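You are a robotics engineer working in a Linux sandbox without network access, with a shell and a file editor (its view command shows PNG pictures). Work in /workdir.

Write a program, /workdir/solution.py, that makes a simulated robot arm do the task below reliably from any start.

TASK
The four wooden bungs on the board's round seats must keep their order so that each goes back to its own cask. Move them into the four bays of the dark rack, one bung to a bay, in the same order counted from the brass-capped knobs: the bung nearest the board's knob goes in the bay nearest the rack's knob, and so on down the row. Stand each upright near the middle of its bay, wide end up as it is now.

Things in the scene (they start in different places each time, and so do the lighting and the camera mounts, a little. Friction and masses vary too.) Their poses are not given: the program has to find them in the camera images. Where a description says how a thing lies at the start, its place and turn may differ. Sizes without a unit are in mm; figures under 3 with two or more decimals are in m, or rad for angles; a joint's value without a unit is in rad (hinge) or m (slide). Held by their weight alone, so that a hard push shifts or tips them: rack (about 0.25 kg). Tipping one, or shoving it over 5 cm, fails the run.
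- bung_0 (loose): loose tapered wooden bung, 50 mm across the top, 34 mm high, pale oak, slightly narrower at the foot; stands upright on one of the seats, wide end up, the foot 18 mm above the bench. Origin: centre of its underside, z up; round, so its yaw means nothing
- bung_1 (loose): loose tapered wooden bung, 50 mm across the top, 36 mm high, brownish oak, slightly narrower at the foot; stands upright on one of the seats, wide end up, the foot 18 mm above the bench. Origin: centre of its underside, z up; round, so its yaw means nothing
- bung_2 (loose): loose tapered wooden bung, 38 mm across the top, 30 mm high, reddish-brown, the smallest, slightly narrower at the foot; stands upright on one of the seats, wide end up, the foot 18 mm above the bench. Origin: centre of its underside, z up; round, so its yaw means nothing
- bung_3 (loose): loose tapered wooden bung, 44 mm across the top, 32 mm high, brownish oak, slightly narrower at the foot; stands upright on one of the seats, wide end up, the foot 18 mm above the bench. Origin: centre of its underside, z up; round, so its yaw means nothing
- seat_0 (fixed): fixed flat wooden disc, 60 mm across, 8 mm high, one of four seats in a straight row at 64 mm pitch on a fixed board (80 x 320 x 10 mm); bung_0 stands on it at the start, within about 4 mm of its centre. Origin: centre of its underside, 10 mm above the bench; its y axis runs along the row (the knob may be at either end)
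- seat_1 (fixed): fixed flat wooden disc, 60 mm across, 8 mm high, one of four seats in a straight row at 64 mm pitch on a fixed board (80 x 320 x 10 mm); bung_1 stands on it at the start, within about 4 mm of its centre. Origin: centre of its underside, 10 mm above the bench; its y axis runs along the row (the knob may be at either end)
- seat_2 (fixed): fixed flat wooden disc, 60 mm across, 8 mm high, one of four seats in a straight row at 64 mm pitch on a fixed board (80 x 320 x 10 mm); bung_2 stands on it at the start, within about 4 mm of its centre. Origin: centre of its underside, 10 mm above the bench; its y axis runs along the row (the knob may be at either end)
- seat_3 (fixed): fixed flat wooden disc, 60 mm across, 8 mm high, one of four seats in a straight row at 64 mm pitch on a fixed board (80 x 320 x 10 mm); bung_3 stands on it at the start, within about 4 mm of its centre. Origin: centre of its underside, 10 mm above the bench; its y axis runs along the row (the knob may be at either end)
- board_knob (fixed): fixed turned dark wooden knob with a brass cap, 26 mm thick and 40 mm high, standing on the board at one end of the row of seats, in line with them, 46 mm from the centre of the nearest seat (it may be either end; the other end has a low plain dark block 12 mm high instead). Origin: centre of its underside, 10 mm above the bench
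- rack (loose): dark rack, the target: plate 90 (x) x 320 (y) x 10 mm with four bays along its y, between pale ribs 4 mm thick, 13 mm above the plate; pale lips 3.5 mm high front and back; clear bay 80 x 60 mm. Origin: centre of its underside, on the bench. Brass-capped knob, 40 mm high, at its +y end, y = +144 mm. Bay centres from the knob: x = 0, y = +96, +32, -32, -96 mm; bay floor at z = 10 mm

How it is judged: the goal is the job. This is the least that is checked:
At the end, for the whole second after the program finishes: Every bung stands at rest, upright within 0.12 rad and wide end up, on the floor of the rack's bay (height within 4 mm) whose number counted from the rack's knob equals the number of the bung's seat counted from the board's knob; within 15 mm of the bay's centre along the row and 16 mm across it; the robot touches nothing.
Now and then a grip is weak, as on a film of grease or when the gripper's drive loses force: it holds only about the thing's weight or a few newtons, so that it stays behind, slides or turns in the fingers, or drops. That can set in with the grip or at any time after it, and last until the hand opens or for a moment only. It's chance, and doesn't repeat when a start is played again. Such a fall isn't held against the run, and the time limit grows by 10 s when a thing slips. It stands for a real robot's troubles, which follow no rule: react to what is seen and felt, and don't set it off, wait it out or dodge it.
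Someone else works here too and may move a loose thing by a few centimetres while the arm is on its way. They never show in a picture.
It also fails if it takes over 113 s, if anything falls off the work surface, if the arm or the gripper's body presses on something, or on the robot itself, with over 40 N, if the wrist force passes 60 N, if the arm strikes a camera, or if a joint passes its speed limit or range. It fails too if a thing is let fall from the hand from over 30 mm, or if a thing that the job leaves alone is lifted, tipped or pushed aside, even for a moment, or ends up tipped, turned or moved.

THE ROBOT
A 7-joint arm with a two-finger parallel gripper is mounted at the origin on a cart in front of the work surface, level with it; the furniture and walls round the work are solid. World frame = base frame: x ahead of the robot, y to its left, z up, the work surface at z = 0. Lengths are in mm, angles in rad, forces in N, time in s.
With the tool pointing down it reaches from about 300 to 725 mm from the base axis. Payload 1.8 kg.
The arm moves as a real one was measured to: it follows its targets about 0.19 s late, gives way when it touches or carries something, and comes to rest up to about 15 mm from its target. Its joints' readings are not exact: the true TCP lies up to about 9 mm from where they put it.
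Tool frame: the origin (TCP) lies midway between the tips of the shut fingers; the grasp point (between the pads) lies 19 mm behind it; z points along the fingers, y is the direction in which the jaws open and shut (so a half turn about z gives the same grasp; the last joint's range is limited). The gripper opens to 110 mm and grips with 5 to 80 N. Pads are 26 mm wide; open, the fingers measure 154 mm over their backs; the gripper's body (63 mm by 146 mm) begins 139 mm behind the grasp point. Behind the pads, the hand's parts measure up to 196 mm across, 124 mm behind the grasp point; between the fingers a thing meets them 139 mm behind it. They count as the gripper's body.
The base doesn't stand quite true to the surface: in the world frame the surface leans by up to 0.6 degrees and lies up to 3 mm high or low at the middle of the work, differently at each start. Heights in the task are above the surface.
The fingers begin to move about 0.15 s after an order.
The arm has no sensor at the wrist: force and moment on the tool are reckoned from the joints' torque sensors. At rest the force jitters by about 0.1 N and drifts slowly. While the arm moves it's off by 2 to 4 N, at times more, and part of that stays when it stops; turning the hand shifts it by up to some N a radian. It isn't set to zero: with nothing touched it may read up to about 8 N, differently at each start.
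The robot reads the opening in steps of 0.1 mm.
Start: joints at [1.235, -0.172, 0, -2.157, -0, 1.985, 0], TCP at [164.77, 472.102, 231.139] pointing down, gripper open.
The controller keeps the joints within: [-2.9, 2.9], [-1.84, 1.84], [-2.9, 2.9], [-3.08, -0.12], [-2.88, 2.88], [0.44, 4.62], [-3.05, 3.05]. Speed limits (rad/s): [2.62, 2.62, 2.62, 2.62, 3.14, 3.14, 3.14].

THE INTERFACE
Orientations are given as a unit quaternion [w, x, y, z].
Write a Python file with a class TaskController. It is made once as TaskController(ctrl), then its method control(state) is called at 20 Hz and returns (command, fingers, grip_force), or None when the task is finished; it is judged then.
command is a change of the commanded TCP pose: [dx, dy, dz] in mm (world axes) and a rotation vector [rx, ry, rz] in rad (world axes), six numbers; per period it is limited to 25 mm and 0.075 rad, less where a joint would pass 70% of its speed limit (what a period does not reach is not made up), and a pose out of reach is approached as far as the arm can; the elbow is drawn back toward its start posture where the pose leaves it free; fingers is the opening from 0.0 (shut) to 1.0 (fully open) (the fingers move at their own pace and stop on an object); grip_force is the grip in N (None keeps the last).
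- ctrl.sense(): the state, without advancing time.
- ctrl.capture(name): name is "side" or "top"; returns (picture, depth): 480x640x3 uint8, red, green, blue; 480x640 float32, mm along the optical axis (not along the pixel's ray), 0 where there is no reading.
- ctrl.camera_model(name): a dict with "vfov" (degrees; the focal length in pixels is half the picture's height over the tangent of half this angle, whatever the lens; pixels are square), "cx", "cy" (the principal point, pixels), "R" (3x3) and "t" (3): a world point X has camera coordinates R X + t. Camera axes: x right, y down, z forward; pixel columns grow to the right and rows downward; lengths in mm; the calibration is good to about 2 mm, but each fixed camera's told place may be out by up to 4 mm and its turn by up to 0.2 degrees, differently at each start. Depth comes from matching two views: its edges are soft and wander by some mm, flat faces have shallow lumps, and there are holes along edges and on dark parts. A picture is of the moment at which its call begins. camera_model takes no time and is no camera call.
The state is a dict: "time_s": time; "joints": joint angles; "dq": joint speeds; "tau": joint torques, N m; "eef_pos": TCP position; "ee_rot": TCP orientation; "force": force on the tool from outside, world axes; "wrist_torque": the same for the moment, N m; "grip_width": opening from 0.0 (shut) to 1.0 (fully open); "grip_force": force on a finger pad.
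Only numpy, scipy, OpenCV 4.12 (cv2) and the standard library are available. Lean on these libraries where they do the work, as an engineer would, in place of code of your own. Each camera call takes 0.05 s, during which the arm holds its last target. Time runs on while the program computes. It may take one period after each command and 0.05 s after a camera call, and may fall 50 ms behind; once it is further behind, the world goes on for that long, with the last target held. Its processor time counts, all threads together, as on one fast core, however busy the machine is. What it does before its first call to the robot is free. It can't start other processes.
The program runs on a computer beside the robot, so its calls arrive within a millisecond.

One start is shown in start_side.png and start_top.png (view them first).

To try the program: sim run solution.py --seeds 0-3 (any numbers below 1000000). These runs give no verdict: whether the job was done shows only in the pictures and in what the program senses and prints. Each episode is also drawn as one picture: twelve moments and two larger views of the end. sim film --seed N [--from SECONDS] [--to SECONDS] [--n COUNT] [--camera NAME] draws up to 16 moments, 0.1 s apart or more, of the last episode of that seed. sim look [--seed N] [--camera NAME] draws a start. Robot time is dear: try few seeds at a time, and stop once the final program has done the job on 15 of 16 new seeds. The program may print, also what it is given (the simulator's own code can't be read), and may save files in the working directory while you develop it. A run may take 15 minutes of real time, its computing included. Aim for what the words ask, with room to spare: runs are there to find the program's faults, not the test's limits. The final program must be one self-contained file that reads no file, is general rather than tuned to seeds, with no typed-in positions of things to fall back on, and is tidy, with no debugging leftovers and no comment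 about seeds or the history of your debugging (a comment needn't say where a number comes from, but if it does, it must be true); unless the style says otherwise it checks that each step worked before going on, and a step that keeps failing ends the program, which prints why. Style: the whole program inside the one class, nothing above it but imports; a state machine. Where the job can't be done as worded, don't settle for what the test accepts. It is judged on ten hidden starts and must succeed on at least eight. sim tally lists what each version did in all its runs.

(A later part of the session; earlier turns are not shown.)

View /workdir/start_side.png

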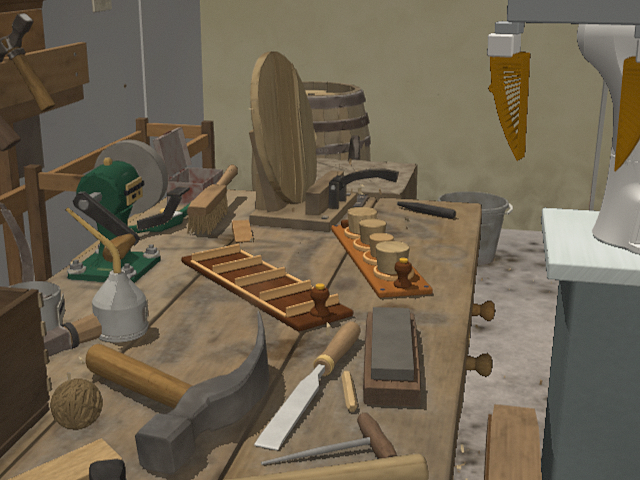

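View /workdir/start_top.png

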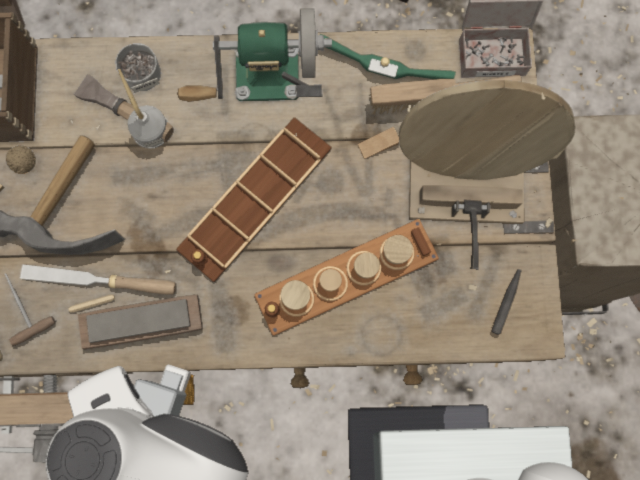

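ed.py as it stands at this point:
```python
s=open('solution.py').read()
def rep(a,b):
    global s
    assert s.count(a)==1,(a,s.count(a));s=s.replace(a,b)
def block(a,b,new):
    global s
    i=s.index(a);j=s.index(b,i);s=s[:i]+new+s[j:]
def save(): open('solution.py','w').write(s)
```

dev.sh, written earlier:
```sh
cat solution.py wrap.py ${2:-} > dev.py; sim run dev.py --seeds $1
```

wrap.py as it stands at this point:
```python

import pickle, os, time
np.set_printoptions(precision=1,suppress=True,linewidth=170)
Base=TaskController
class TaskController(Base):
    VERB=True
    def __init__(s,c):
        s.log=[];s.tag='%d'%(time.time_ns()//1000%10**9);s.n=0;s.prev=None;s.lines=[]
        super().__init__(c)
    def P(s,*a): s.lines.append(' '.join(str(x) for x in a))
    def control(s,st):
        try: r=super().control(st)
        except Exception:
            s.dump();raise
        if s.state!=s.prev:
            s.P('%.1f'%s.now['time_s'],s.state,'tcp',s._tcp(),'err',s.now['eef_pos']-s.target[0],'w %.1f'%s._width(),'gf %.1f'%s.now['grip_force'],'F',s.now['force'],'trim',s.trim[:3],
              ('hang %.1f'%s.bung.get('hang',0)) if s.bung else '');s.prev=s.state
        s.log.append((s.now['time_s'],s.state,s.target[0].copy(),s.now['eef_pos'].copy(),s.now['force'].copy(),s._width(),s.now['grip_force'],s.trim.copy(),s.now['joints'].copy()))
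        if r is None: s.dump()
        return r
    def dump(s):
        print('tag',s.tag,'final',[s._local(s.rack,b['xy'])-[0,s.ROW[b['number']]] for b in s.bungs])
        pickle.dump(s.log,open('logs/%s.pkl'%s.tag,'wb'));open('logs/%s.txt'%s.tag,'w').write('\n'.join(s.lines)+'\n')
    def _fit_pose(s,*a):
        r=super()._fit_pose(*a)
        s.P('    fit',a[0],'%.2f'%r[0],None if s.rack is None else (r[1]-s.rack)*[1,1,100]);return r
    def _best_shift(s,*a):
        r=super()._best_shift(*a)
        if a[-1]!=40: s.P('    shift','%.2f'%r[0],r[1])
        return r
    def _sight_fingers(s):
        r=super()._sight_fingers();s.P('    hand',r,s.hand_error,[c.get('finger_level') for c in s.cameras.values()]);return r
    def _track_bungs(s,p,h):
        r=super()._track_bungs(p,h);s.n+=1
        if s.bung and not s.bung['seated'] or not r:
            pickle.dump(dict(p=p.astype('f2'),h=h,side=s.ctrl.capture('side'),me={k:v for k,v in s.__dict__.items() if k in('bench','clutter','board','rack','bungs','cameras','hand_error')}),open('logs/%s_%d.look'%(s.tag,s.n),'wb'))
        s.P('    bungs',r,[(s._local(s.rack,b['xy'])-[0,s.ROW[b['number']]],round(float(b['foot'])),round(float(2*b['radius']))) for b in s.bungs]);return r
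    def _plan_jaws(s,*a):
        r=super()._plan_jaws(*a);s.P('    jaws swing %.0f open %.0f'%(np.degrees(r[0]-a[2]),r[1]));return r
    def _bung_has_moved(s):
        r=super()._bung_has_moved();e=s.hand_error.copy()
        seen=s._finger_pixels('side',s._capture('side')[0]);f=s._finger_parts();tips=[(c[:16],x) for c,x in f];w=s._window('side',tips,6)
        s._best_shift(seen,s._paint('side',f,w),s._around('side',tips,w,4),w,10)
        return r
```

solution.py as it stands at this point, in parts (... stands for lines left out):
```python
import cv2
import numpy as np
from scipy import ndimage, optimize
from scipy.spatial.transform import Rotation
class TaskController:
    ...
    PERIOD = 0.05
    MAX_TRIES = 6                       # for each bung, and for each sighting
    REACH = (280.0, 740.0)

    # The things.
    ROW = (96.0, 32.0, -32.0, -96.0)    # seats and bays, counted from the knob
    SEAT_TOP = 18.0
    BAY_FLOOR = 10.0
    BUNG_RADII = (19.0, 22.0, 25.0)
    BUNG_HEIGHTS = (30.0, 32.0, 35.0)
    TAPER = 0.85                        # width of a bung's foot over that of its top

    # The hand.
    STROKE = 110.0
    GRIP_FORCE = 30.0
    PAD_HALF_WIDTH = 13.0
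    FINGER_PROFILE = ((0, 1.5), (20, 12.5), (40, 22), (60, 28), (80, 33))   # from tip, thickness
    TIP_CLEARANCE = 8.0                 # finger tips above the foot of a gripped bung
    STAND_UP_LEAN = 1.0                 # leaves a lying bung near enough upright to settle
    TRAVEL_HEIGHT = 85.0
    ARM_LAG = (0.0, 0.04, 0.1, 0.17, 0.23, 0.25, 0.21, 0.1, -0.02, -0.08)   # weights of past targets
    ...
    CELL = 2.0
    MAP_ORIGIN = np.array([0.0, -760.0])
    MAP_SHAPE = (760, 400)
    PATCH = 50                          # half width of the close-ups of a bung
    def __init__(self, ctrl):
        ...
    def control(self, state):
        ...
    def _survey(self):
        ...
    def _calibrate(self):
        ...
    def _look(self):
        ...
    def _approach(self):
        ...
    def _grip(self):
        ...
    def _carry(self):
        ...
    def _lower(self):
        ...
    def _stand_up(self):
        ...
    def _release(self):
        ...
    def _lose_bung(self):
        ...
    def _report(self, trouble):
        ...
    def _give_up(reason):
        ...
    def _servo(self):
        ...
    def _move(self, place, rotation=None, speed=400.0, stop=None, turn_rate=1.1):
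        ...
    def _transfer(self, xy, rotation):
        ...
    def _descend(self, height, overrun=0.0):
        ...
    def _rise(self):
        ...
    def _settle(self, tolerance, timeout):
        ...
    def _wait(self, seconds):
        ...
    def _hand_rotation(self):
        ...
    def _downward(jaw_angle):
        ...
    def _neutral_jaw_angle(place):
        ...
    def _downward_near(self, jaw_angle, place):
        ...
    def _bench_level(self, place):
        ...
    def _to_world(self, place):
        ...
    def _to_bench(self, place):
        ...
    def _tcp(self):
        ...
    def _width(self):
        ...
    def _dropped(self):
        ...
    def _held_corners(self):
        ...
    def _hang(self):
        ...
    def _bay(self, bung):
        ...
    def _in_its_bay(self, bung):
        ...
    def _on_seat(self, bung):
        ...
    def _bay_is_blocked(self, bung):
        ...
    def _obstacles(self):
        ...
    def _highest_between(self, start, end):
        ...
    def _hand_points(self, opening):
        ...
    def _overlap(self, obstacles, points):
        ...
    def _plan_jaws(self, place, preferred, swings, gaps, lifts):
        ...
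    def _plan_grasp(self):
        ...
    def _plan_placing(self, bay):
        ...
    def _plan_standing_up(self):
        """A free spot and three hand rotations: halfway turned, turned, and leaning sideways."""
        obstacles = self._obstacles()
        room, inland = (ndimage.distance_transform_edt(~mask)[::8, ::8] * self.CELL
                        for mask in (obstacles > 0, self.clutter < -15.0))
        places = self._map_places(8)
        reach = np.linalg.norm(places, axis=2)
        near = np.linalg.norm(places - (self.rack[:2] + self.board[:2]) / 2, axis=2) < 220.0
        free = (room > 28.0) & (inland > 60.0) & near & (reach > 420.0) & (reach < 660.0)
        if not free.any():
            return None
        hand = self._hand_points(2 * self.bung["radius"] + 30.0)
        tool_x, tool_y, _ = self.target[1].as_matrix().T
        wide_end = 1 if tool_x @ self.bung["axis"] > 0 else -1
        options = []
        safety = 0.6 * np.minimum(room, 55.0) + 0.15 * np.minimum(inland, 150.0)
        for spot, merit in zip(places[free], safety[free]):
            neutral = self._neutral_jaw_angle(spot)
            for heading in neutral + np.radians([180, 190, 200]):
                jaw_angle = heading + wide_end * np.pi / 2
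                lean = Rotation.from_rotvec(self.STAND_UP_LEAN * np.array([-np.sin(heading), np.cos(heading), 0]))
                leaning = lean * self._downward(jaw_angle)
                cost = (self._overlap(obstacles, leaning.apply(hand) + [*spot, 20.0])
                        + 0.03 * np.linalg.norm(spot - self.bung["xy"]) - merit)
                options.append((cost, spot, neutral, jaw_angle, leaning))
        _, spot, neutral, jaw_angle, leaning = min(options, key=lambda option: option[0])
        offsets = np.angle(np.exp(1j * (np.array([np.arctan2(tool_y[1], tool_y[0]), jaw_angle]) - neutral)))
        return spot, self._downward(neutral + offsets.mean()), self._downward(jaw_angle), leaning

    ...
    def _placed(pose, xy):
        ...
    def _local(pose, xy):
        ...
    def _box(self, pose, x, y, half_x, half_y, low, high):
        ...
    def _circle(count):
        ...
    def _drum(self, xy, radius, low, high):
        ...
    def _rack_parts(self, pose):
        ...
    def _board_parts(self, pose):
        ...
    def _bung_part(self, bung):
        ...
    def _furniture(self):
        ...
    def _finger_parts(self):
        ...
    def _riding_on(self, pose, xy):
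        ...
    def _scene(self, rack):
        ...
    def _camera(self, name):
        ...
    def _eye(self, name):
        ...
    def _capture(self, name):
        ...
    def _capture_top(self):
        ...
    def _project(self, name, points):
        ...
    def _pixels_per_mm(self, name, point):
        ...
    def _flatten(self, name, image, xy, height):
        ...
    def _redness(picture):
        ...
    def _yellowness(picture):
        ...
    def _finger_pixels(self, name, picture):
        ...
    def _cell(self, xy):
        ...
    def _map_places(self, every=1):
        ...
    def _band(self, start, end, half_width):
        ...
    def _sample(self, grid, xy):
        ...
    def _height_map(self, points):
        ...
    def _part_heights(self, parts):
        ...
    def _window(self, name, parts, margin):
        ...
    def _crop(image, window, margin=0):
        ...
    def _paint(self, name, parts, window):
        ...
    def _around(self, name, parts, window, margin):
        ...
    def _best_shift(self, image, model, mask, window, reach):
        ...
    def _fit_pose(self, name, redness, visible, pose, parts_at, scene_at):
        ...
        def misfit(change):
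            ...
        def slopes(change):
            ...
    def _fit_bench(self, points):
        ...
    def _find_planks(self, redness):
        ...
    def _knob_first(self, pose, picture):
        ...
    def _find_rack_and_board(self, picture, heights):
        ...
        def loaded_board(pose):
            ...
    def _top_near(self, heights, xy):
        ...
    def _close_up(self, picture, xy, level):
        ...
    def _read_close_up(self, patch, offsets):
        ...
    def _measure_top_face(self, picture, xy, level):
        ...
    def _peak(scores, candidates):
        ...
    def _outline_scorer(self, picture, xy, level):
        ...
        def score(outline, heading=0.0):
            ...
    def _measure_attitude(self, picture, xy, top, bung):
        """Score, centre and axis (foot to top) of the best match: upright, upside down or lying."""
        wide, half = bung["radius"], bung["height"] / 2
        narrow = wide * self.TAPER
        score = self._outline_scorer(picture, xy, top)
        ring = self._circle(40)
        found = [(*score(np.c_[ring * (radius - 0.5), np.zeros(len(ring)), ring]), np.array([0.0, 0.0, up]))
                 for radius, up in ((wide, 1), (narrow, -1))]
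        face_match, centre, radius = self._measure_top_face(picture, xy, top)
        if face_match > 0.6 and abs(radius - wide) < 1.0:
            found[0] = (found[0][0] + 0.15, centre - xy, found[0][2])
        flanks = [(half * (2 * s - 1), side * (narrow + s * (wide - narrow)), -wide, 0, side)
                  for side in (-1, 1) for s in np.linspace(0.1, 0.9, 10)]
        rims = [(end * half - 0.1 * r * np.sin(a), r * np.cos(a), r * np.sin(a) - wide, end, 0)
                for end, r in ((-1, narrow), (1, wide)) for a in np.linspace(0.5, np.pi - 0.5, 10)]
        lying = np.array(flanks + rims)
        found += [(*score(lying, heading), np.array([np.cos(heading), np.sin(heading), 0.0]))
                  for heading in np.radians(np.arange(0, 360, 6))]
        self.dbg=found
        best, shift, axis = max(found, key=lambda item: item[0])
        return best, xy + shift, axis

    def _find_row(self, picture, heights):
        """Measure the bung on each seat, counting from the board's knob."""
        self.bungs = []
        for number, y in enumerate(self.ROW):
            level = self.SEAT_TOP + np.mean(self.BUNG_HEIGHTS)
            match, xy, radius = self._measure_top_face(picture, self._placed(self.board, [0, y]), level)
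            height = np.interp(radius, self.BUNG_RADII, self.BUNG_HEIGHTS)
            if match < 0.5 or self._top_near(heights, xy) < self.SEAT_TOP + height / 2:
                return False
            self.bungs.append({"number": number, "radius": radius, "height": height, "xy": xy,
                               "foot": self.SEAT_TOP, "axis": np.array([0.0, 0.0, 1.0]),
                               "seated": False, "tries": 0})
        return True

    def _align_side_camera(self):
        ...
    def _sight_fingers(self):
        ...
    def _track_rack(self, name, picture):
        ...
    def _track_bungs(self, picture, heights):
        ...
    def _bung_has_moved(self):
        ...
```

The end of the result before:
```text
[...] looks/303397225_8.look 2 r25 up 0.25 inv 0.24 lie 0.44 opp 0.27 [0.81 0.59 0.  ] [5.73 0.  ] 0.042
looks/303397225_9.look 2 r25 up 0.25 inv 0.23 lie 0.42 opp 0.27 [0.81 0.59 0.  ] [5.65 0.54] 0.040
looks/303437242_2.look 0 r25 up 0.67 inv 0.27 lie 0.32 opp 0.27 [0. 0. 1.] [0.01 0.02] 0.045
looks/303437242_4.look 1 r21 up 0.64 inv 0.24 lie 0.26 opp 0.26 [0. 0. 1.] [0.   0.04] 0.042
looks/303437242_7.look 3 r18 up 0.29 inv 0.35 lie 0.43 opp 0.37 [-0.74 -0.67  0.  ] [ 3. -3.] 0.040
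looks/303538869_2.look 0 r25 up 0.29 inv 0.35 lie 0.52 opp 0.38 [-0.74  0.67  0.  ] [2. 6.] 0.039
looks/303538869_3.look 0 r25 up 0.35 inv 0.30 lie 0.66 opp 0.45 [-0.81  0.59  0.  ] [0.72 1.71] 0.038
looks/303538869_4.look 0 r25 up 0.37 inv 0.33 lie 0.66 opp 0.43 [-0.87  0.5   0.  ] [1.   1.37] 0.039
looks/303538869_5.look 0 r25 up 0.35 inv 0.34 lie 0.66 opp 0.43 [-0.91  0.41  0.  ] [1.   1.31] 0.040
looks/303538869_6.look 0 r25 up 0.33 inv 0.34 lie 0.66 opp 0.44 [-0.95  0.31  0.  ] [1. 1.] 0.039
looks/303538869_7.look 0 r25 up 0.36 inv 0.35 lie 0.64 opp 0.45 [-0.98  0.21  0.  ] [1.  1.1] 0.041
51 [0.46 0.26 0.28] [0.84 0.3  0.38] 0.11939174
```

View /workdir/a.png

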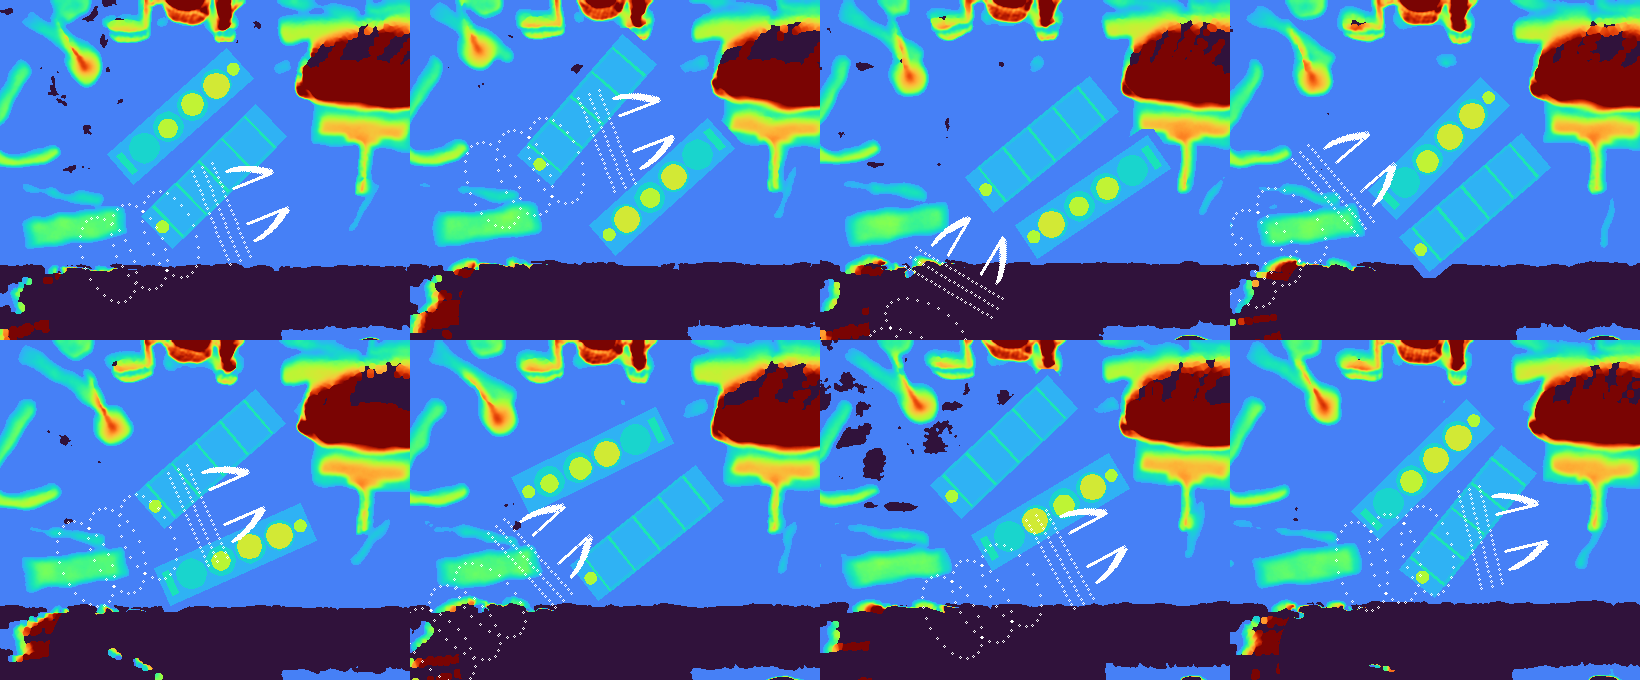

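```bash
cd /workdir; python3 - <<'E'
from ed import *
rep("    BUNG_RADII = (19.0, 22.0, 25.0)\n    BUNG_HEIGHTS = (30.0, 32.0, 35.0)\n","    BUNG_SIZES = ((19.0, 30.0), (22.0, 32.0), (25.0, 35.0))     # radius at the top, height\n")
rep("np.mean(self.BUNG_HEIGHTS)","self.BUNG_SIZES[1][1]")
rep("match, xy, radius = self._measure_top_face(picture, self._placed","match, xy, measured = self._measure_top_face(picture, self._placed")
rep("height = np.interp(radius, self.BUNG_RADII, self.BUNG_HEIGHTS)","radius, height = min(self.BUNG_SIZES, key=lambda size: abs(size[0] - measured))")
rep("abs(radius - wide) < 1.0","abs(radius - wide) < 1.2")
rep('''        hand = self._hand_points(2 * self.bung["radius"] + 30.0)
''','''        obstacles = cv2.dilate(obstacles, np.ones((7, 7), np.uint8))
        hand = self._hand_points(2 * self.bung["radius"] + 30.0)
''')
rep("[*spot, 20.0]","[*spot, 14.0]")
save()
w=open('wrap.py').read()
w=w.replace("""('hang %.1f'%s.bung.get('hang',0)) if s.bung else ''""","""('hang %.1f'%s._hang()) if s.bung and 'held' in s.bung else '','q',s.now['joints']""")
w=w.replace("round(float(2*b['radius'])))","b['axis'])").replace("np.degrees(r[0]-a[2]),r[1]))","np.degrees(r[1]-a[1]),r[2]),'lift',r[0][2]-a[0][2])")
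w=w[:w.index("    def _bung_has_moved")]
w=w.replace("def _plan_jaws(s,*a):","def _plan_jaws(s,*a):").replace("if s.bung and not s.bung['seated'] or not r:","if s.bung and not s._in_its_bay(s.bung) or not r:")
open('wrap.py','w').write(w)
E
cat > ex4.py <<'E'
B2=TaskController
class TaskController(B2):
    def _grip(s):
        r=yield from super()._grip()
        if not hasattr(s,'pick'): s.pick=int(s.rack[0])%3
        b=s.bung
        if r=='carry' and b['tries']==1:
            if b['number']==s.pick: return 'stand_up'
            if b['number']==3:
                pose=s.rack+np.r_[np.random.default_rng().choice([-20,20],2),.1]
                for o in s.bungs:o['xy']=s._riding_on(pose,o['xy'])
                s.rack=pose
        return r
E
rm logs/*; bash dev.sh 8-9 ex4.py;for f in logs/*.txt; do echo $f; grep -v "fit top\|shift\|hand" $f | sed 's/array//g' | cut -c1-220; done
```

```text
seed 8: ran (100.33 s, 3.88 s of it while the program computed)
  peaks (forces smoothed over 0.04 s; joint_speed as a share of its limit): {'wrist_N': 5.7, 'joint_speed': 0.47}; upsets: ['rack was moved 16 mm at 2.3 s']
  printed:
    11.8 s: bung 0 has fallen over
    29.6 s: bung 0 has fallen over
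    All four bungs stand upright in their bays.
    tag 813308204 final [array([-1.9, -1.3]), array([-1.2,  0.3]), array([-0.2,  2. ]), array([-1.3,  4.1])]
seed 9: ran (102.66 s, 4.01 s of it while the program computed)
  peaks (forces smoothed over 0.04 s; joint_speed as a share of its limit): {'wrist_N': 7.91, 'joint_speed': 0.65}; upsets: ['rack was moved 22 mm at 2.1 s']
  printed:
    39.2 s: bung 2 has fallen over
    58.3 s: bung 2 has fallen over
    All four bungs stand upright in their bays.
    tag 813167401 final [array([ 2.2, -4.2]), array([ 2.2, -3. ]), array([ 0. , -3.3]), array([-0.9, -0.4])]
seed 8 drawn, picture: /workdir/pics/film_23_8.png
seed 9 drawn, picture: /workdir/pics/film_23_9.png
2 run
logs/813167401.txt
0.6 calibrate tcp [165.3 472.5 224.1] err [-0.6  0.2  0.2] w 109.9 gf 0.0 F [-1.5 -0.8 -0.8] trim [-0.  0.  0.]  q [ 1.2 -0.2 -0.  -2.2  0.   2.  -0. ]
3.6 look tcp [514.9 311.5 124.4] err [0.9 1.3 0.7] w 30.0 gf 0.0 F [-2.6 -3.  -3.2] trim [ 7.1  3.4 -0.3]  q [ 0.2 -0.   0.4 -2.7 -0.1  3.4  0.1]
    bungs True [(([ 172.1, -238.1]), 18, ([0., 0., 1.])), (([ 175.8, -107.8]), 18, ([0., 0., 1.])), (([178.5,  18. ]), 18, ([0., 0., 1.])), (([179.4, 149.2]), 18, ([0., 0., 1.]))]
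    jaws swing 0 open 80 lift 0.0
6.3 approach tcp [182.6 469.  223.8] err [12.8  1.5 -3.6] w 30.0 gf 0.0 F [-5.  -3.1 -2.2] trim [-5.2  4.6  1.5]  q [ 0.  -0.4  1.1 -2.1  0.4  1.9  1.6]
10.8 grip tcp [645.8 300.7  25.4] err [-0.6 -0.2 -0.6] w 80.0 gf 0.0 F [-5.6 -2.5 -0.8] trim [-14.5  11.   -2.6]  q [ 0.3  0.7  0.1 -1.5 -0.1  2.2  1.2]
    jaws swing 0 open 72 lift 0.0
11.7 carry tcp [646.  301.   24.6] err [-0.4  0.1 -2.2] w 44.0 gf 29.9 F [-6.4 -2.9  2.1] trim [-14.5  10.9  -2.4] hang 6.6 q [ 0.4  0.7  0.1 -1.5 -0.1  2.2  1.2]
    fit side 0.86 [-0.8 -3.4 -0.4]
15.1 lower tcp [351.9 309.9  72.8] err [-1.  -2.2  5.7] w 44.0 gf 30.0 F [-5.4 -2.3 -1.8] trim [-19.1   9.7   2.8] hang 6.8 q [ 0.6 -0.1  0.1 -2.5  0.   2.4  1.4]
17.0 release tcp [353.7 314.3  16.5] err [0.8 2.2 0. ] w 44.0 gf 30.0 F [-7.2 -4.2  3.8] trim [-12.2   8.   -2.4] hang 6.7 q [ 0.7  0.1  0.1 -2.5 -0.   2.6  1.4]
18.2 look tcp [358.7 315.4  78.3] err [ 6.4  2.8 -7.2] w 72.0 gf 0.0 F [-5.3 -2.6 -2.4] trim [-18.4   3.4   4.3] hang 7.0 q [ 0.7 -0.1  0.  -2.5 -0.   2.4  1.4]
    bungs True [(([ 2.4, -4.1]), 10, ([0., 0., 1.])), (([ 175.9, -107.6]), 18, ([0., 0., 1.])), (([178.6,  18.2]), 18, ([0., 0., 1.])), (([179.5, 149.4]), 18, ([0., 0., 1.]))]
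    jaws swing 0 open 74 lift 0.0
20.5 approach tcp [170.8 467.  225.2] err [ 1.  -0.6 -2.2] w 72.0 gf 0.0 F [-6.4 -3.  -1.4] trim [-20.8   5.9   1.5]  q [ 1.  -0.2  0.2 -2.2  0.   2.   1.9]
24.8 grip tcp [594.7 345.4  26.3] err [-1.8  0.7  0.3] w 74.0 gf 0.0 F [-5.1 -2.3 -0.3] trim [-13.1   7.   -2.7]  q [ 0.6  0.6 -0.1 -1.6  0.   2.2  1.2]
    jaws swing 0 open 66 lift 0.0
25.7 carry tcp [595.3 344.6  25.9] err [-1.2 -0.2 -0.9] w 38.1 gf 29.9 F [-6.6 -2.2  0.6] trim [-12.9   7.   -2.7] hang 7.9 q [ 0.6  0.6 -0.  -1.6  0.   2.2  1.2]
    fit side 0.88 [-0.3 -3.1 -0.8]
28.6 lower tcp [401.8 269.9  77.1] err [-1.6 -2.6  5.7] w 38.1 gf 29.9 F [-5.5 -2.5 -1.9] trim [-16.1   6.    2.8] hang 8.0 q [ 0.6 -0.   0.  -2.4  0.   2.4  1.3]
30.4 release tcp [404.7 273.7  18. ] err [1.3 1.2 0. ] w 38.1 gf 30.0 F [-6.7 -2.4  2.4] trim [-12.6   8.7  -1.8] hang 8.0 q [ 0.6  0.1  0.  -2.4 -0.   2.5  1.3]
31.7 look tcp [408.8 276.2  78.4] err [ 6.   3.3 -6.9] w 65.9 gf 0.0 F [-5.2 -2.1 -2.2] trim [-18.9   3.8   4.4] hang 8.2 q [ 0.6 -0.   0.  -2.4 -0.   2.4  1.3]
    bungs True [(([ 2.4, -4.2]), 10, ([0., 0., 1.])), (([ 2.2, -3. ]), 10, ([0., 0., 1.])), (([178.5,  18.1]), 18, ([0., 0., 1.])), (([179.5, 149.3]), 18, ([0., 0., 1.]))]
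    jaws swing 0 open 80 lift 0.0
34.1 approach tcp [171.5 466.9 225.2] err [ 1.7 -0.8 -2.2] w 66.1 gf 0.0 F [-6.5 -3.5 -1.5] trim [-20.5   5.9   1.4]  q [ 1.  -0.2  0.2 -2.2  0.   2.   1.9]
38.3 grip tcp [547.8 385.   25.1] err [-1.6  0.1 -0.9] w 80.0 gf 0.0 F [-5.4 -2.7 -1.9] trim [-14.7  10.2  -2.9]  q [ 0.6  0.5 -0.  -1.7  0.   2.3  1.3]
39.2 stand_up tcp [547.8 385.5  25. ] err [-1.6  0.6 -1.8] w 44.3 gf 30.0 F [-4.7 -2.6 -1.3] trim [-14.4  10.1  -2.7] hang 7.0 q [ 0.6  0.5 -0.  -1.7  0.   2.3  1.3]
48.0 release tcp [433.  103.8  27.7] err [ 1.  -0.2  0. ] w 44.3 gf 30.0 F [-3.1  0.1  3. ] trim [-16.2  11.7  -6.4] hang 23.0 q [ 0.9  0.5 -0.1 -2.2 -0.8  1.8 -0.5]
49.2 look tcp [440.6 111.8  73.2] err [  9.1   7.1 -12.1] w 80.0 gf 0.0 F [-1.2  1.2 -4.1] trim [-21.5   6.4   0.6] hang 22.9 q [ 0.9  0.4 -0.1 -2.2 -0.8  1.8 -0.5]
    bungs True [(([ 2.3, -4.2]), 10, ([0., 0., 1.])), (([ 2. , -3.1]), 10, ([0., 0., 1.])), (([-102.7,  -32.2]), 0, ([-0.2,  1. ,  0. ])), (([179.4, 149.1]), 18, ([0., 0., 1.]))]
    bungs True [(([ 2.4, -4.3]), 10, ([0., 0., 1.])), (([ 2.1, -3.1]), 10, ([0., 0., 1.])), (([-101.9,  -32.7]), 0, ([-0.2,  1. ,  0. ])), (([179.4, 149.1]), 18, ([0., 0., 1.]))]
    jaws swing 0 open 90 lift 0.0
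52.7 approach tcp [168.  463.8 228.5] err [-1.4 -3.3  1.1] w 80.0 gf 0.0 F [-2.8  0.8 -1.8] trim [-19.3  10.    0.2] hang 7.0 q [ 1.2 -0.2  0.  -2.2  0.   2.  -1.2]
57.4 grip tcp [414.7 138.3   7. ] err [-0.9 -0.4 -1. ] w 90.0 gf 0.0 F [-0.9 -1.  -0. ] trim [-14.    8.3  -2.1] hang 7.1 q [ 0.5  0.  -0.2 -2.6 -0.   2.6 -1.4]
58.3 stand_up tcp [415.1 138.4   7.1] err [-0.5 -0.3 -1.6] w 44.4 gf 29.9 F [-0.9 -0.6 -0.3] trim [-13.9   8.3  -2. ] hang 7.1 q [ 0.4  0.  -0.1 -2.6 -0.   2.6 -1.4]
67.4 release tcp [433.  103.4  28.5] err [ 1.  -0.6  0. ] w 44.5 gf 30.0 F [-8.1 -0.3  3.8] trim [-16.1  12.8  -6.9] hang 21.4 q [ 0.8  0.5 -0.  -2.2 -0.8  1.8  2.7]
68.6 look tcp [440.6 111.8  73.1] err [  9.1   7.1 -12.1] w 80.0 gf 0.0 F [-7.  -0.7 -2.8] trim [-21.3   7.2   0.2] hang 21.3 q [ 0.9  0.4 -0.1 -2.2 -0.8  1.8  2.6]
    bungs True [(([ 2.4, -4.4]), 10, ([0., 0., 1.])), (([ 2.1, -3.2]), 10, ([0., 0., 1.])), (([-102.7,  -33.3]), 0, ([0., 0., 1.])), (([179.5, 149. ]), 18, ([0., 0., 1.]))]
    jaws swing 0 open 80 lift 0.0
71.4 approach tcp [168.7 459.5 228.8] err [-0.7 -7.7  1.4] w 80.0 gf 0.0 F [-6.7 -3.  -1.4] trim [-20.1   7.3   2.2] hang 6.7 q [ 1.2 -0.2  0.  -2.2 -0.   2.   1.9]
75.9 grip tcp [416.3 131.5   7.2] err [-0.6 -0.3 -0.8] w 80.0 gf 0.0 F [-6.2 -2.7 -0.8] trim [-15.    8.2  -2.4] hang 7.1 q [ 0.5 -0.  -0.2 -2.6 -0.   2.6  1. ]
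    jaws swing 0 open 72 lift 0.0
76.7 carry tcp [416.5 131.5   7.1] err [-0.4 -0.3 -1.8] w 44.5 gf 30.0 F [-6.  -3.  -0.3] trim [-14.9   8.2  -2.2] hang 7.1 q [ 0.5 -0.  -0.2 -2.6 -0.   2.6  1. ]
    fit side 0.89 [-0.  -3.7 -1.1]
    jaws swing 0 open 72 lift 0.0
    fit side 0.89 [ 0.2 -0.   0.1]
80.0 lower tcp [456.1 232.6  69.4] err [2.7 3.3 1.7] w 44.5 gf 30.0 F [-7.2 -2.5 -2.1] trim [-21.4   2.6   5.2] hang 7.2 q [ 0.5  0.1  0.  -2.3 -0.   2.4  1.2]
82.4 release tcp [455.2 230.4  16.8] err [1.7 1.1 0. ] w 44.5 gf 30.0 F [-8.  -2.4  4.6] trim [-12.    6.7  -3.7] hang 7.2 q [ 0.5  0.2  0.  -2.4 -0.   2.5  1.2]
83.7 look tcp [459.6 232.3  78.6] err [ 6.8  2.4 -6.7] w 72.0 gf 0.0 F [-5.1 -2.6 -1.7] trim [-18.5   3.    4. ] hang 7.5 q [ 0.5  0.   0.  -2.3 -0.   2.4  1.2]
    bungs True [(([ 2.4, -4.1]), 10, ([0., 0., 1.])), (([ 2.2, -3. ]), 10, ([0., 0., 1.])), (([-0.2, -3.2]), 10, ([0., 0., 1.])), (([179.5, 149.4]), 18, ([0., 0., 1.]))]
    jaws swing 0 open 68 lift 0.0
86.2 approach tcp [169.9 467.2 225.1] err [ 0.2 -0.6 -2.2] w 72.0 gf 0.0 F [-5.  -3.  -1.3] trim [-19.9   5.3   1.4]  q [ 0.9 -0.2  0.3 -2.2  0.1  2.   1.9]
90.4 grip tcp [497.1 426.2  25.4] err [ 0.  -0.8 -0.6] w 68.0 gf 0.0 F [-5.2 -0.7 -0.8] trim [-16.7  12.4  -2.4]  q [ 0.7  0.5 -0.  -1.8  0.   2.3  1.4]
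    jaws swing 0 open 60 lift 0.0
91.3 carry tcp [497.  426.7  25.4] err [-0.1 -0.4 -1.4] w 34.7 gf 30.0 F [-5.2 -1.3 -0.8] trim [-16.7  12.5  -2.3] hang 7.4 q [ 0.7  0.5 -0.  -1.8  0.   2.3  1.4]
    fit side 0.89 [ 20.4  16.4 -10.6]
    jaws swing 0 open 60 lift 0.0
    fit side 0.89 [ 0.  -0.1 -0.1]
95.5 lower tcp [506.6 191.7  65.3] err [2.4 2.2 2.3] w 34.7 gf 30.0 F [-6.6 -3.9 -1.3] trim [-10.4   8.2  -1.3] hang 7.6 q [ 0.4  0.1 -0.1 -2.2  0.   2.4  1. ]
97.4 release tcp [504.6 190.   17.6] err [0.4 0.5 0. ] w 34.7 gf 30.0 F [-6.9 -2.2  3.7] trim [-13.7   4.9  -2.9] hang 7.5 q [ 0.4  0.2 -0.  -2.3  0.   2.5  1. ]
98.7 look tcp [509.7 192.6  78.8] err [ 6.1  2.5 -6.5] w 60.0 gf 0.0 F [-6.2 -2.6 -2.1] trim [-18.7   2.    3.8] hang 7.7 q [ 0.4  0.1 -0.  -2.2  0.   2.4  1. ]
    bungs True [(([ 2.2, -4.2]), 10, ([0., 0., 1.])), (([ 2.2, -3. ]), 10, ([0., 0., 1.])), (([ 0. , -3.3]), 10, ([0., 0., 1.])), (([-0.9, -0.4]), 10, ([0., 0., 1.]))]
101.0 done tcp [169.7 463.6 226.9] err [ 0.9 -4.3 -0.7] w 60.0 gf 0.0 F [-5.8 -1.7 -1.1] trim [-19.5   3.7   1.1] hang 7.4 q [ 0.9 -0.2  0.3 -2.2  0.1  2.   1.8]
logs/813308204.txt
0.6 calibrate tcp [165.3 472.5 229. ] err [-0.5  0.3  0.2] w 109.9 gf 0.0 F [ 0.  -0.8  2.8] trim [ 0. -0. -0.]  q [ 1.2 -0.2 -0.  -2.2  0.   2.   0. ]
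3.6 look tcp [473.8 263.3 118.4] err [1.5 1.1 1. ] w 30.0 gf 0.0 F [-2.7  2.5 -1.7] trim [4.2 2.1 1.8]  q [ 0.2 -0.2  0.3 -2.9 -0.2  3.5  0.2]
    bungs True [(([-131.4, -151. ]), 18, ([0., 0., 1.])), (([-135.8,  -23.9]), 18, ([0., 0., 1.])), (([-135.6,  106.1]), 18, ([0., 0., 1.])), (([-139.2,  233. ]), 18, ([0., 0., 1.]))]
    jaws swing 0 open 74 lift 0.0
6.6 approach tcp [159.9 469.1 223.4] err [-5.3  4.8 -2.5] w 30.0 gf 0.0 F [2.2 7.3 2.5] trim [-6.   1.7  1.3]  q [ 0.4 -0.2  0.8 -2.2  0.2  2.   2. ]
10.9 grip tcp [474.9 176.5  25. ] err [-0.9 -0.6 -1. ] w 74.0 gf 0.0 F [1.6 7.6 3.3] trim [ 2.1 -0.2 -2.9]  q [ 0.3  0.1  0.  -2.4 -0.   2.5  1.2]
11.8 stand_up tcp [475.  176.5  24.9] err [-0.7 -0.6 -1.8] w 38.7 gf 29.9 F [1.2 7.9 3.5] trim [ 2.2 -0.1 -2.7] hang 6.9 q [ 0.3  0.1  0.  -2.4 -0.   2.5  1.2]
19.1 release tcp [417.7  87.6  11. ] err [ 1.7 -0.4  6.6] w 38.7 gf 29.9 F [-0.   8.9  1.3] trim [ 3.5  7.3 -8. ] hang 19.5 q [ 0.8  0.3  0.  -2.5 -1.1  2.   2.8]
20.4 look tcp [425.8  99.5  66.9] err [ 10.3  10.8 -18.4] w 74.0 gf 0.0 F [ 1.8  6.3 -2.6] trim [-5.2  3.2 -5.5] hang 19.4 q [ 0.9  0.2 -0.1 -2.5 -1.   2.   2.7]
    bungs True [(([-237.4, -168.1]), 0, ([-0.5,  0.9,  0. ])), (([-127.8,  -22.3]), 18, ([0., 0., 1.])), (([-135.6,  106. ]), 18, ([0., 0., 1.])), (([-139.1,  232.9]), 18, ([0., 0., 1.]))]
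    bungs True [(([-237.4, -167.8]), 0, ([-0.5,  0.9,  0. ])), (([-127.8,  -22.2]), 18, ([0., 0., 1.])), (([-135.5,  106.1]), 18, ([0., 0., 1.])), (([-139.1,  232.9]), 18, ([0., 0., 1.]))]
    jaws swing 0 open 84 lift 0.0
24.0 approach tcp [164.2 459.1 225.7] err [-0.9 -5.  -0.2] w 74.0 gf 0.0 F [-0.2  7.1  2.6] trim [-4.2  6.2 -0. ] hang 7.0 q [ 1.2 -0.2  0.  -2.2  0.   2.   2.1]
28.6 grip tcp [400.2 102.4   7.2] err [-0.3 -0.3 -0.8] w 84.0 gf 0.0 F [0.9 8.8 3.9] trim [ 0.4  2.7 -2.5] hang 7.0 q [ 0.5 -0.  -0.2 -2.7 -0.   2.6  1.3]
29.6 stand_up tcp [400.5 102.4   7.3] err [-0.  -0.2 -1.4] w 38.7 gf 29.9 F [0.6 8.7 3.1] trim [ 0.4  2.8 -2.4] hang 7.3 q [ 0.4 -0.  -0.1 -2.7 -0.   2.6  1.3]
38.9 release tcp [417.6  88.9  27.2] err [1.6 0.9 0. ] w 38.7 gf 30.0 F [0.8 2.9 9.6] trim [ 4.5  6.4 -5.1] hang 20.5 q [ 0.8  0.3  0.1 -2.5 -1.1  2.  -0.4]
40.1 look tcp [425.7  97.6  72.2] err [ 10.2   8.9 -13. ] w 74.0 gf 0.0 F [3.1 2.6 5.2] trim [-4.8  0.5  1.3] hang 20.4 q [ 0.9  0.2  0.  -2.5 -1.1  2.  -0.5]
    bungs True [(([-237.2, -151.4]), 0, ([0., 0., 1.])), (([-127.8,  -22.3]), 18, ([0., 0., 1.])), (([-135.6,  106. ]), 18, ([0., 0., 1.])), (([-139.1,  232.8]), 18, ([0., 0., 1.]))]
    jaws swing 0 open 74 lift 0.0
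42.9 approach tcp [164.7 456.3 227.6] err [-0.3 -7.8  1.6] w 74.0 gf 0.0 F [ 5.3 -1.3  3.1] trim [-4.   0.8  0.9] hang 7.2 q [ 1.2 -0.2  0.1 -2.2  0.   2.  -1. ]
47.5 grip tcp [393.1 110.2   7.2] err [-0.3 -0.3 -0.8] w 74.0 gf 0.0 F [5.  0.6 2.7] trim [ 0.5  2.4 -2.7] hang 7.3 q [ 0.5 -0.1 -0.2 -2.7 -0.   2.6 -2. ]
    jaws swing 0 open 66 lift 0.0
48.4 carry tcp [393.3 110.3   7.3] err [-0.1 -0.2 -1.6] w 38.6 gf 29.9 F [4.6 0.7 2.7] trim [ 0.5  2.4 -2.6] hang 7.3 q [ 0.4 -0.1 -0.1 -2.7 -0.   2.6 -2. ]
    fit side 0.88 [-0.1  0.3 -1. ]
52.0 lower tcp [484.8 379.5  80.1] err [1.3 2.4 1.4] w 38.6 gf 29.9 F [4.7 0.6 2.6] trim [ 0.8 -2.6  1.6] hang 7.4 q [ 0.6  0.3  0.1 -1.9 -0.   2.2 -1.6]
54.1 release tcp [484.5 376.5  17.4] err [ 1.  -0.6  0. ] w 38.6 gf 29.9 F [ 3.2 -1.8  7.1] trim [ 1.3  1.8 -3.3] hang 7.4 q [ 0.6  0.4  0.  -2.  -0.   2.4 -1.6]
55.4 look tcp [490.1 379.5  79.5] err [ 7.4  2.2 -5.8] w 66.1 gf 0.0 F [ 4.2 -0.8  2.7] trim [-5.   0.5  2.6] hang 7.7 q [ 0.6  0.3  0.  -1.9 -0.   2.3 -1.6]
    bungs True [(([-1.8, -1.3]), 10, ([0., 0., 1.])), (([-128.2,  -22.2]), 18, ([0., 0., 1.])), (([-136. ,  106.1]), 18, ([0., 0., 1.])), (([-139.6,  233. ]), 18, ([0., 0., 1.]))]
    jaws swing 0 open 80 lift 0.0
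57.9 approach tcp [166.3 464.8 225.6] err [ 1.1  0.5 -0.3] w 65.9 gf 0.0 F [ 4.4 -1.4  1.4] trim [-6.6 -7.4  0.5]  q [ 1.  -0.2  0.2 -2.2  0.   2.  -1. ]
62.0 grip tcp [436.7 229.5  26.1] err [-1.2 -0.3  0.1] w 80.0 gf 0.0 F [ 4.3 -0.8  2.8] trim [-0.6  3.8 -3. ]  q [ 0.6  0.1 -0.1 -2.4  0.   2.5 -1.8]
    jaws swing 0 open 72 lift 0.0
62.8 carry tcp [436.7 229.9  25.7] err [-1.2  0.1 -1.2] w 43.9 gf 30.0 F [ 4.2 -1.4  4.3] trim [-0.5  3.8 -3. ] hang 7.7 q [ 0.6  0.1 -0.1 -2.4  0.   2.5 -1.8]
    fit side 0.89 [-0.2 -0.6 -1. ]
65.2 lower tcp [526.6 327.8  67.5] err [2.7 0.5 1.4] w 43.9 gf 30.0 F [ 3.9 -0.8  3.3] trim [ 0.8 -0.3  0.7] hang 7.8 q [ 0.6  0.4 -0.  -1.9  0.   2.3 -1.7]
66.9 release tcp [524.1 327.3  18.1] err [ 0.2 -0.   0. ] w 43.9 gf 30.0 F [ 5.2 -2.8  7.7] trim [ 1.1  1.9 -2.9] hang 7.8 q [ 0.6  0.4 -0.  -1.9  0.   2.4 -1.7]
68.2 look tcp [529.  331.4  79.7] err [ 5.9  3.7 -5.6] w 72.0 gf 0.0 F [ 4.7 -0.4  2.7] trim [-3.8 -1.6  2.8] hang 8.0 q [ 0.6  0.3 -0.  -1.9  0.   2.3 -1.7]
    bungs True [(([-1.8, -1.4]), 10, ([0., 0., 1.])), (([-1.5,  0.1]), 10, ([0., 0., 1.])), (([-136.,  106.]), 18, ([0., 0., 1.])), (([-139.5,  232.8]), 18, ([0., 0., 1.]))]
    jaws swing 0 open 68 lift 0.0
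70.8 approach tcp [168.1 461.4 225.3] err [ 2.9 -2.9 -0.5] w 72.0 gf 0.0 F [ 4.6 -0.9  1.2] trim [-5.8 -5.7  2.8]  q [ 1.  -0.2  0.2 -2.2  0.   2.  -1. ]
74.8 grip tcp [390.4 274.5  25. ] err [-1.2 -0.6 -1. ] w 68.0 gf 0.0 F [ 5.4 -0.5  3.8] trim [-0.9  4.4 -3.3]  q [ 0.7  0.1 -0.1 -2.5  0.   2.5 -1.7]
    jaws swing 0 open 60 lift 0.0
75.7 carry tcp [390.5 274.8  25. ] err [-1.  -0.2 -1.8] w 34.7 gf 30.0 F [ 5.1 -1.3  4.5] trim [-0.7  4.4 -3.1] hang 7.0 q [ 0.7  0.1 -0.1 -2.5  0.   2.5 -1.7]
    fit side 0.89 [ 0.2 -1.  -0.9]
78.4 lower tcp [566.6 278.2  71.9] err [2.6 0.7 1.4] w 34.7 gf 30.0 F [ 4.8 -1.8  1.7] trim [-2.3  5.1  0.9] hang 7.2 q [ 0.5  0.4 -0.1 -1.9  0.   2.2 -1.8]
80.2 release tcp [563.8 278.5  18.2] err [-0.2  1.   0. ] w 34.7 gf 30.0 F [ 4.4 -1.3  7. ] trim [ 0.2  3.9 -3.1] hang 7.1 q [ 0.5  0.5 -0.  -1.9  0.   2.4 -1.8]
81.5 look tcp [568.4 282.9  79.7] err [ 5.2  5.  -5.6] w 60.0 gf 0.0 F [ 5.5 -0.3  1.5] trim [-3.7 -1.7  2.7] hang 7.3 q [ 0.5  0.4 -0.  -1.9  0.   2.2 -1.8]
    bungs True [(([-1.8, -1.4]), 10, ([0., 0., 1.])), (([-1.4,  0.2]), 10, ([0., 0., 1.])), (([-0.5,  2. ]), 10, ([0., 0., 1.])), (([-139.7,  232.5]), 18, ([0., 0., 1.]))]
    jaws swing 0 open 80 lift 0.0
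84.2 approach tcp [168.2 460.6 226.1] err [ 3.1 -3.8  0.3] w 60.0 gf 0.0 F [4.1 0.7 1.9] trim [-5.4 -4.9  3.3]  q [ 1.  -0.2  0.3 -2.2  0.   2.  -1.1]
88.0 grip tcp [350.3 320.5  25.6] err [ 0.9 -1.3 -0.3] w 80.0 gf 0.0 F [ 4.5 -0.8  3.3] trim [-0.5  2.3 -3.2]  q [ 0.8  0.1 -0.  -2.5 -0.   2.5 -1.5]
    jaws swing 0 open 72 lift 0.0
88.8 carry tcp [350.4 320.7  25.6] err [ 1.  -1.1 -1.2] w 44.7 gf 30.0 F [ 5.1 -0.6  2.7] trim [-0.7  2.4 -3.1] hang 7.6 q [ 0.8  0.1 -0.  -2.5 -0.   2.5 -1.5]
    fit side 0.89 [ 20.2  18.8 -11.4]
    jaws swing 0 open 72 lift 0.0
    fit side 0.89 [0.1 0.3 0.5]
93.2 lower tcp [602.6 227.2  60.5] err [-0.3  2.   2.3] w 44.7 gf 30.0 F [ 4.7 -1.5  3.2] trim [-0.9  4.3 -0.2] hang 7.8 q [ 0.4  0.4 -0.1 -1.8  0.1  2.2 -1.9]
95.0 release tcp [603.5 225.4  19.4] err [0.7 0.2 0. ] w 44.7 gf 30.0 F [ 3.5 -1.   7. ] trim [ 1.5 -1.  -2.9] hang 7.7 q [ 0.4  0.5 -0.1 -1.8  0.   2.3 -1.9]
96.3 look tcp [607.7 228.1  80.2] err [ 5.6  2.5 -5. ] w 72.0 gf 0.0 F [ 4.  -2.   2.3] trim [-3.3 -3.2  3. ] hang 8.0 q [ 0.4  0.4 -0.  -1.8  0.   2.2 -1.9]
    bungs True [(([-1.9, -1.3]), 10, ([0., 0., 1.])), (([-1.2,  0.3]), 10, ([0., 0., 1.])), (([-0.2,  2. ]), 10, ([0., 0., 1.])), (([-1.3,  4.1]), 10, ([0., 0., 1.]))]
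98.7 done tcp [167.5 460.5 226.6] err [ 3.  -4.4  0.4] w 72.0 gf 0.0 F [ 3.5 -1.4  3.1] trim [-4.7 -5.   3.2] hang 7.7 q [ 0.9 -0.2  0.3 -2.2  0.   2.  -1. ]
```

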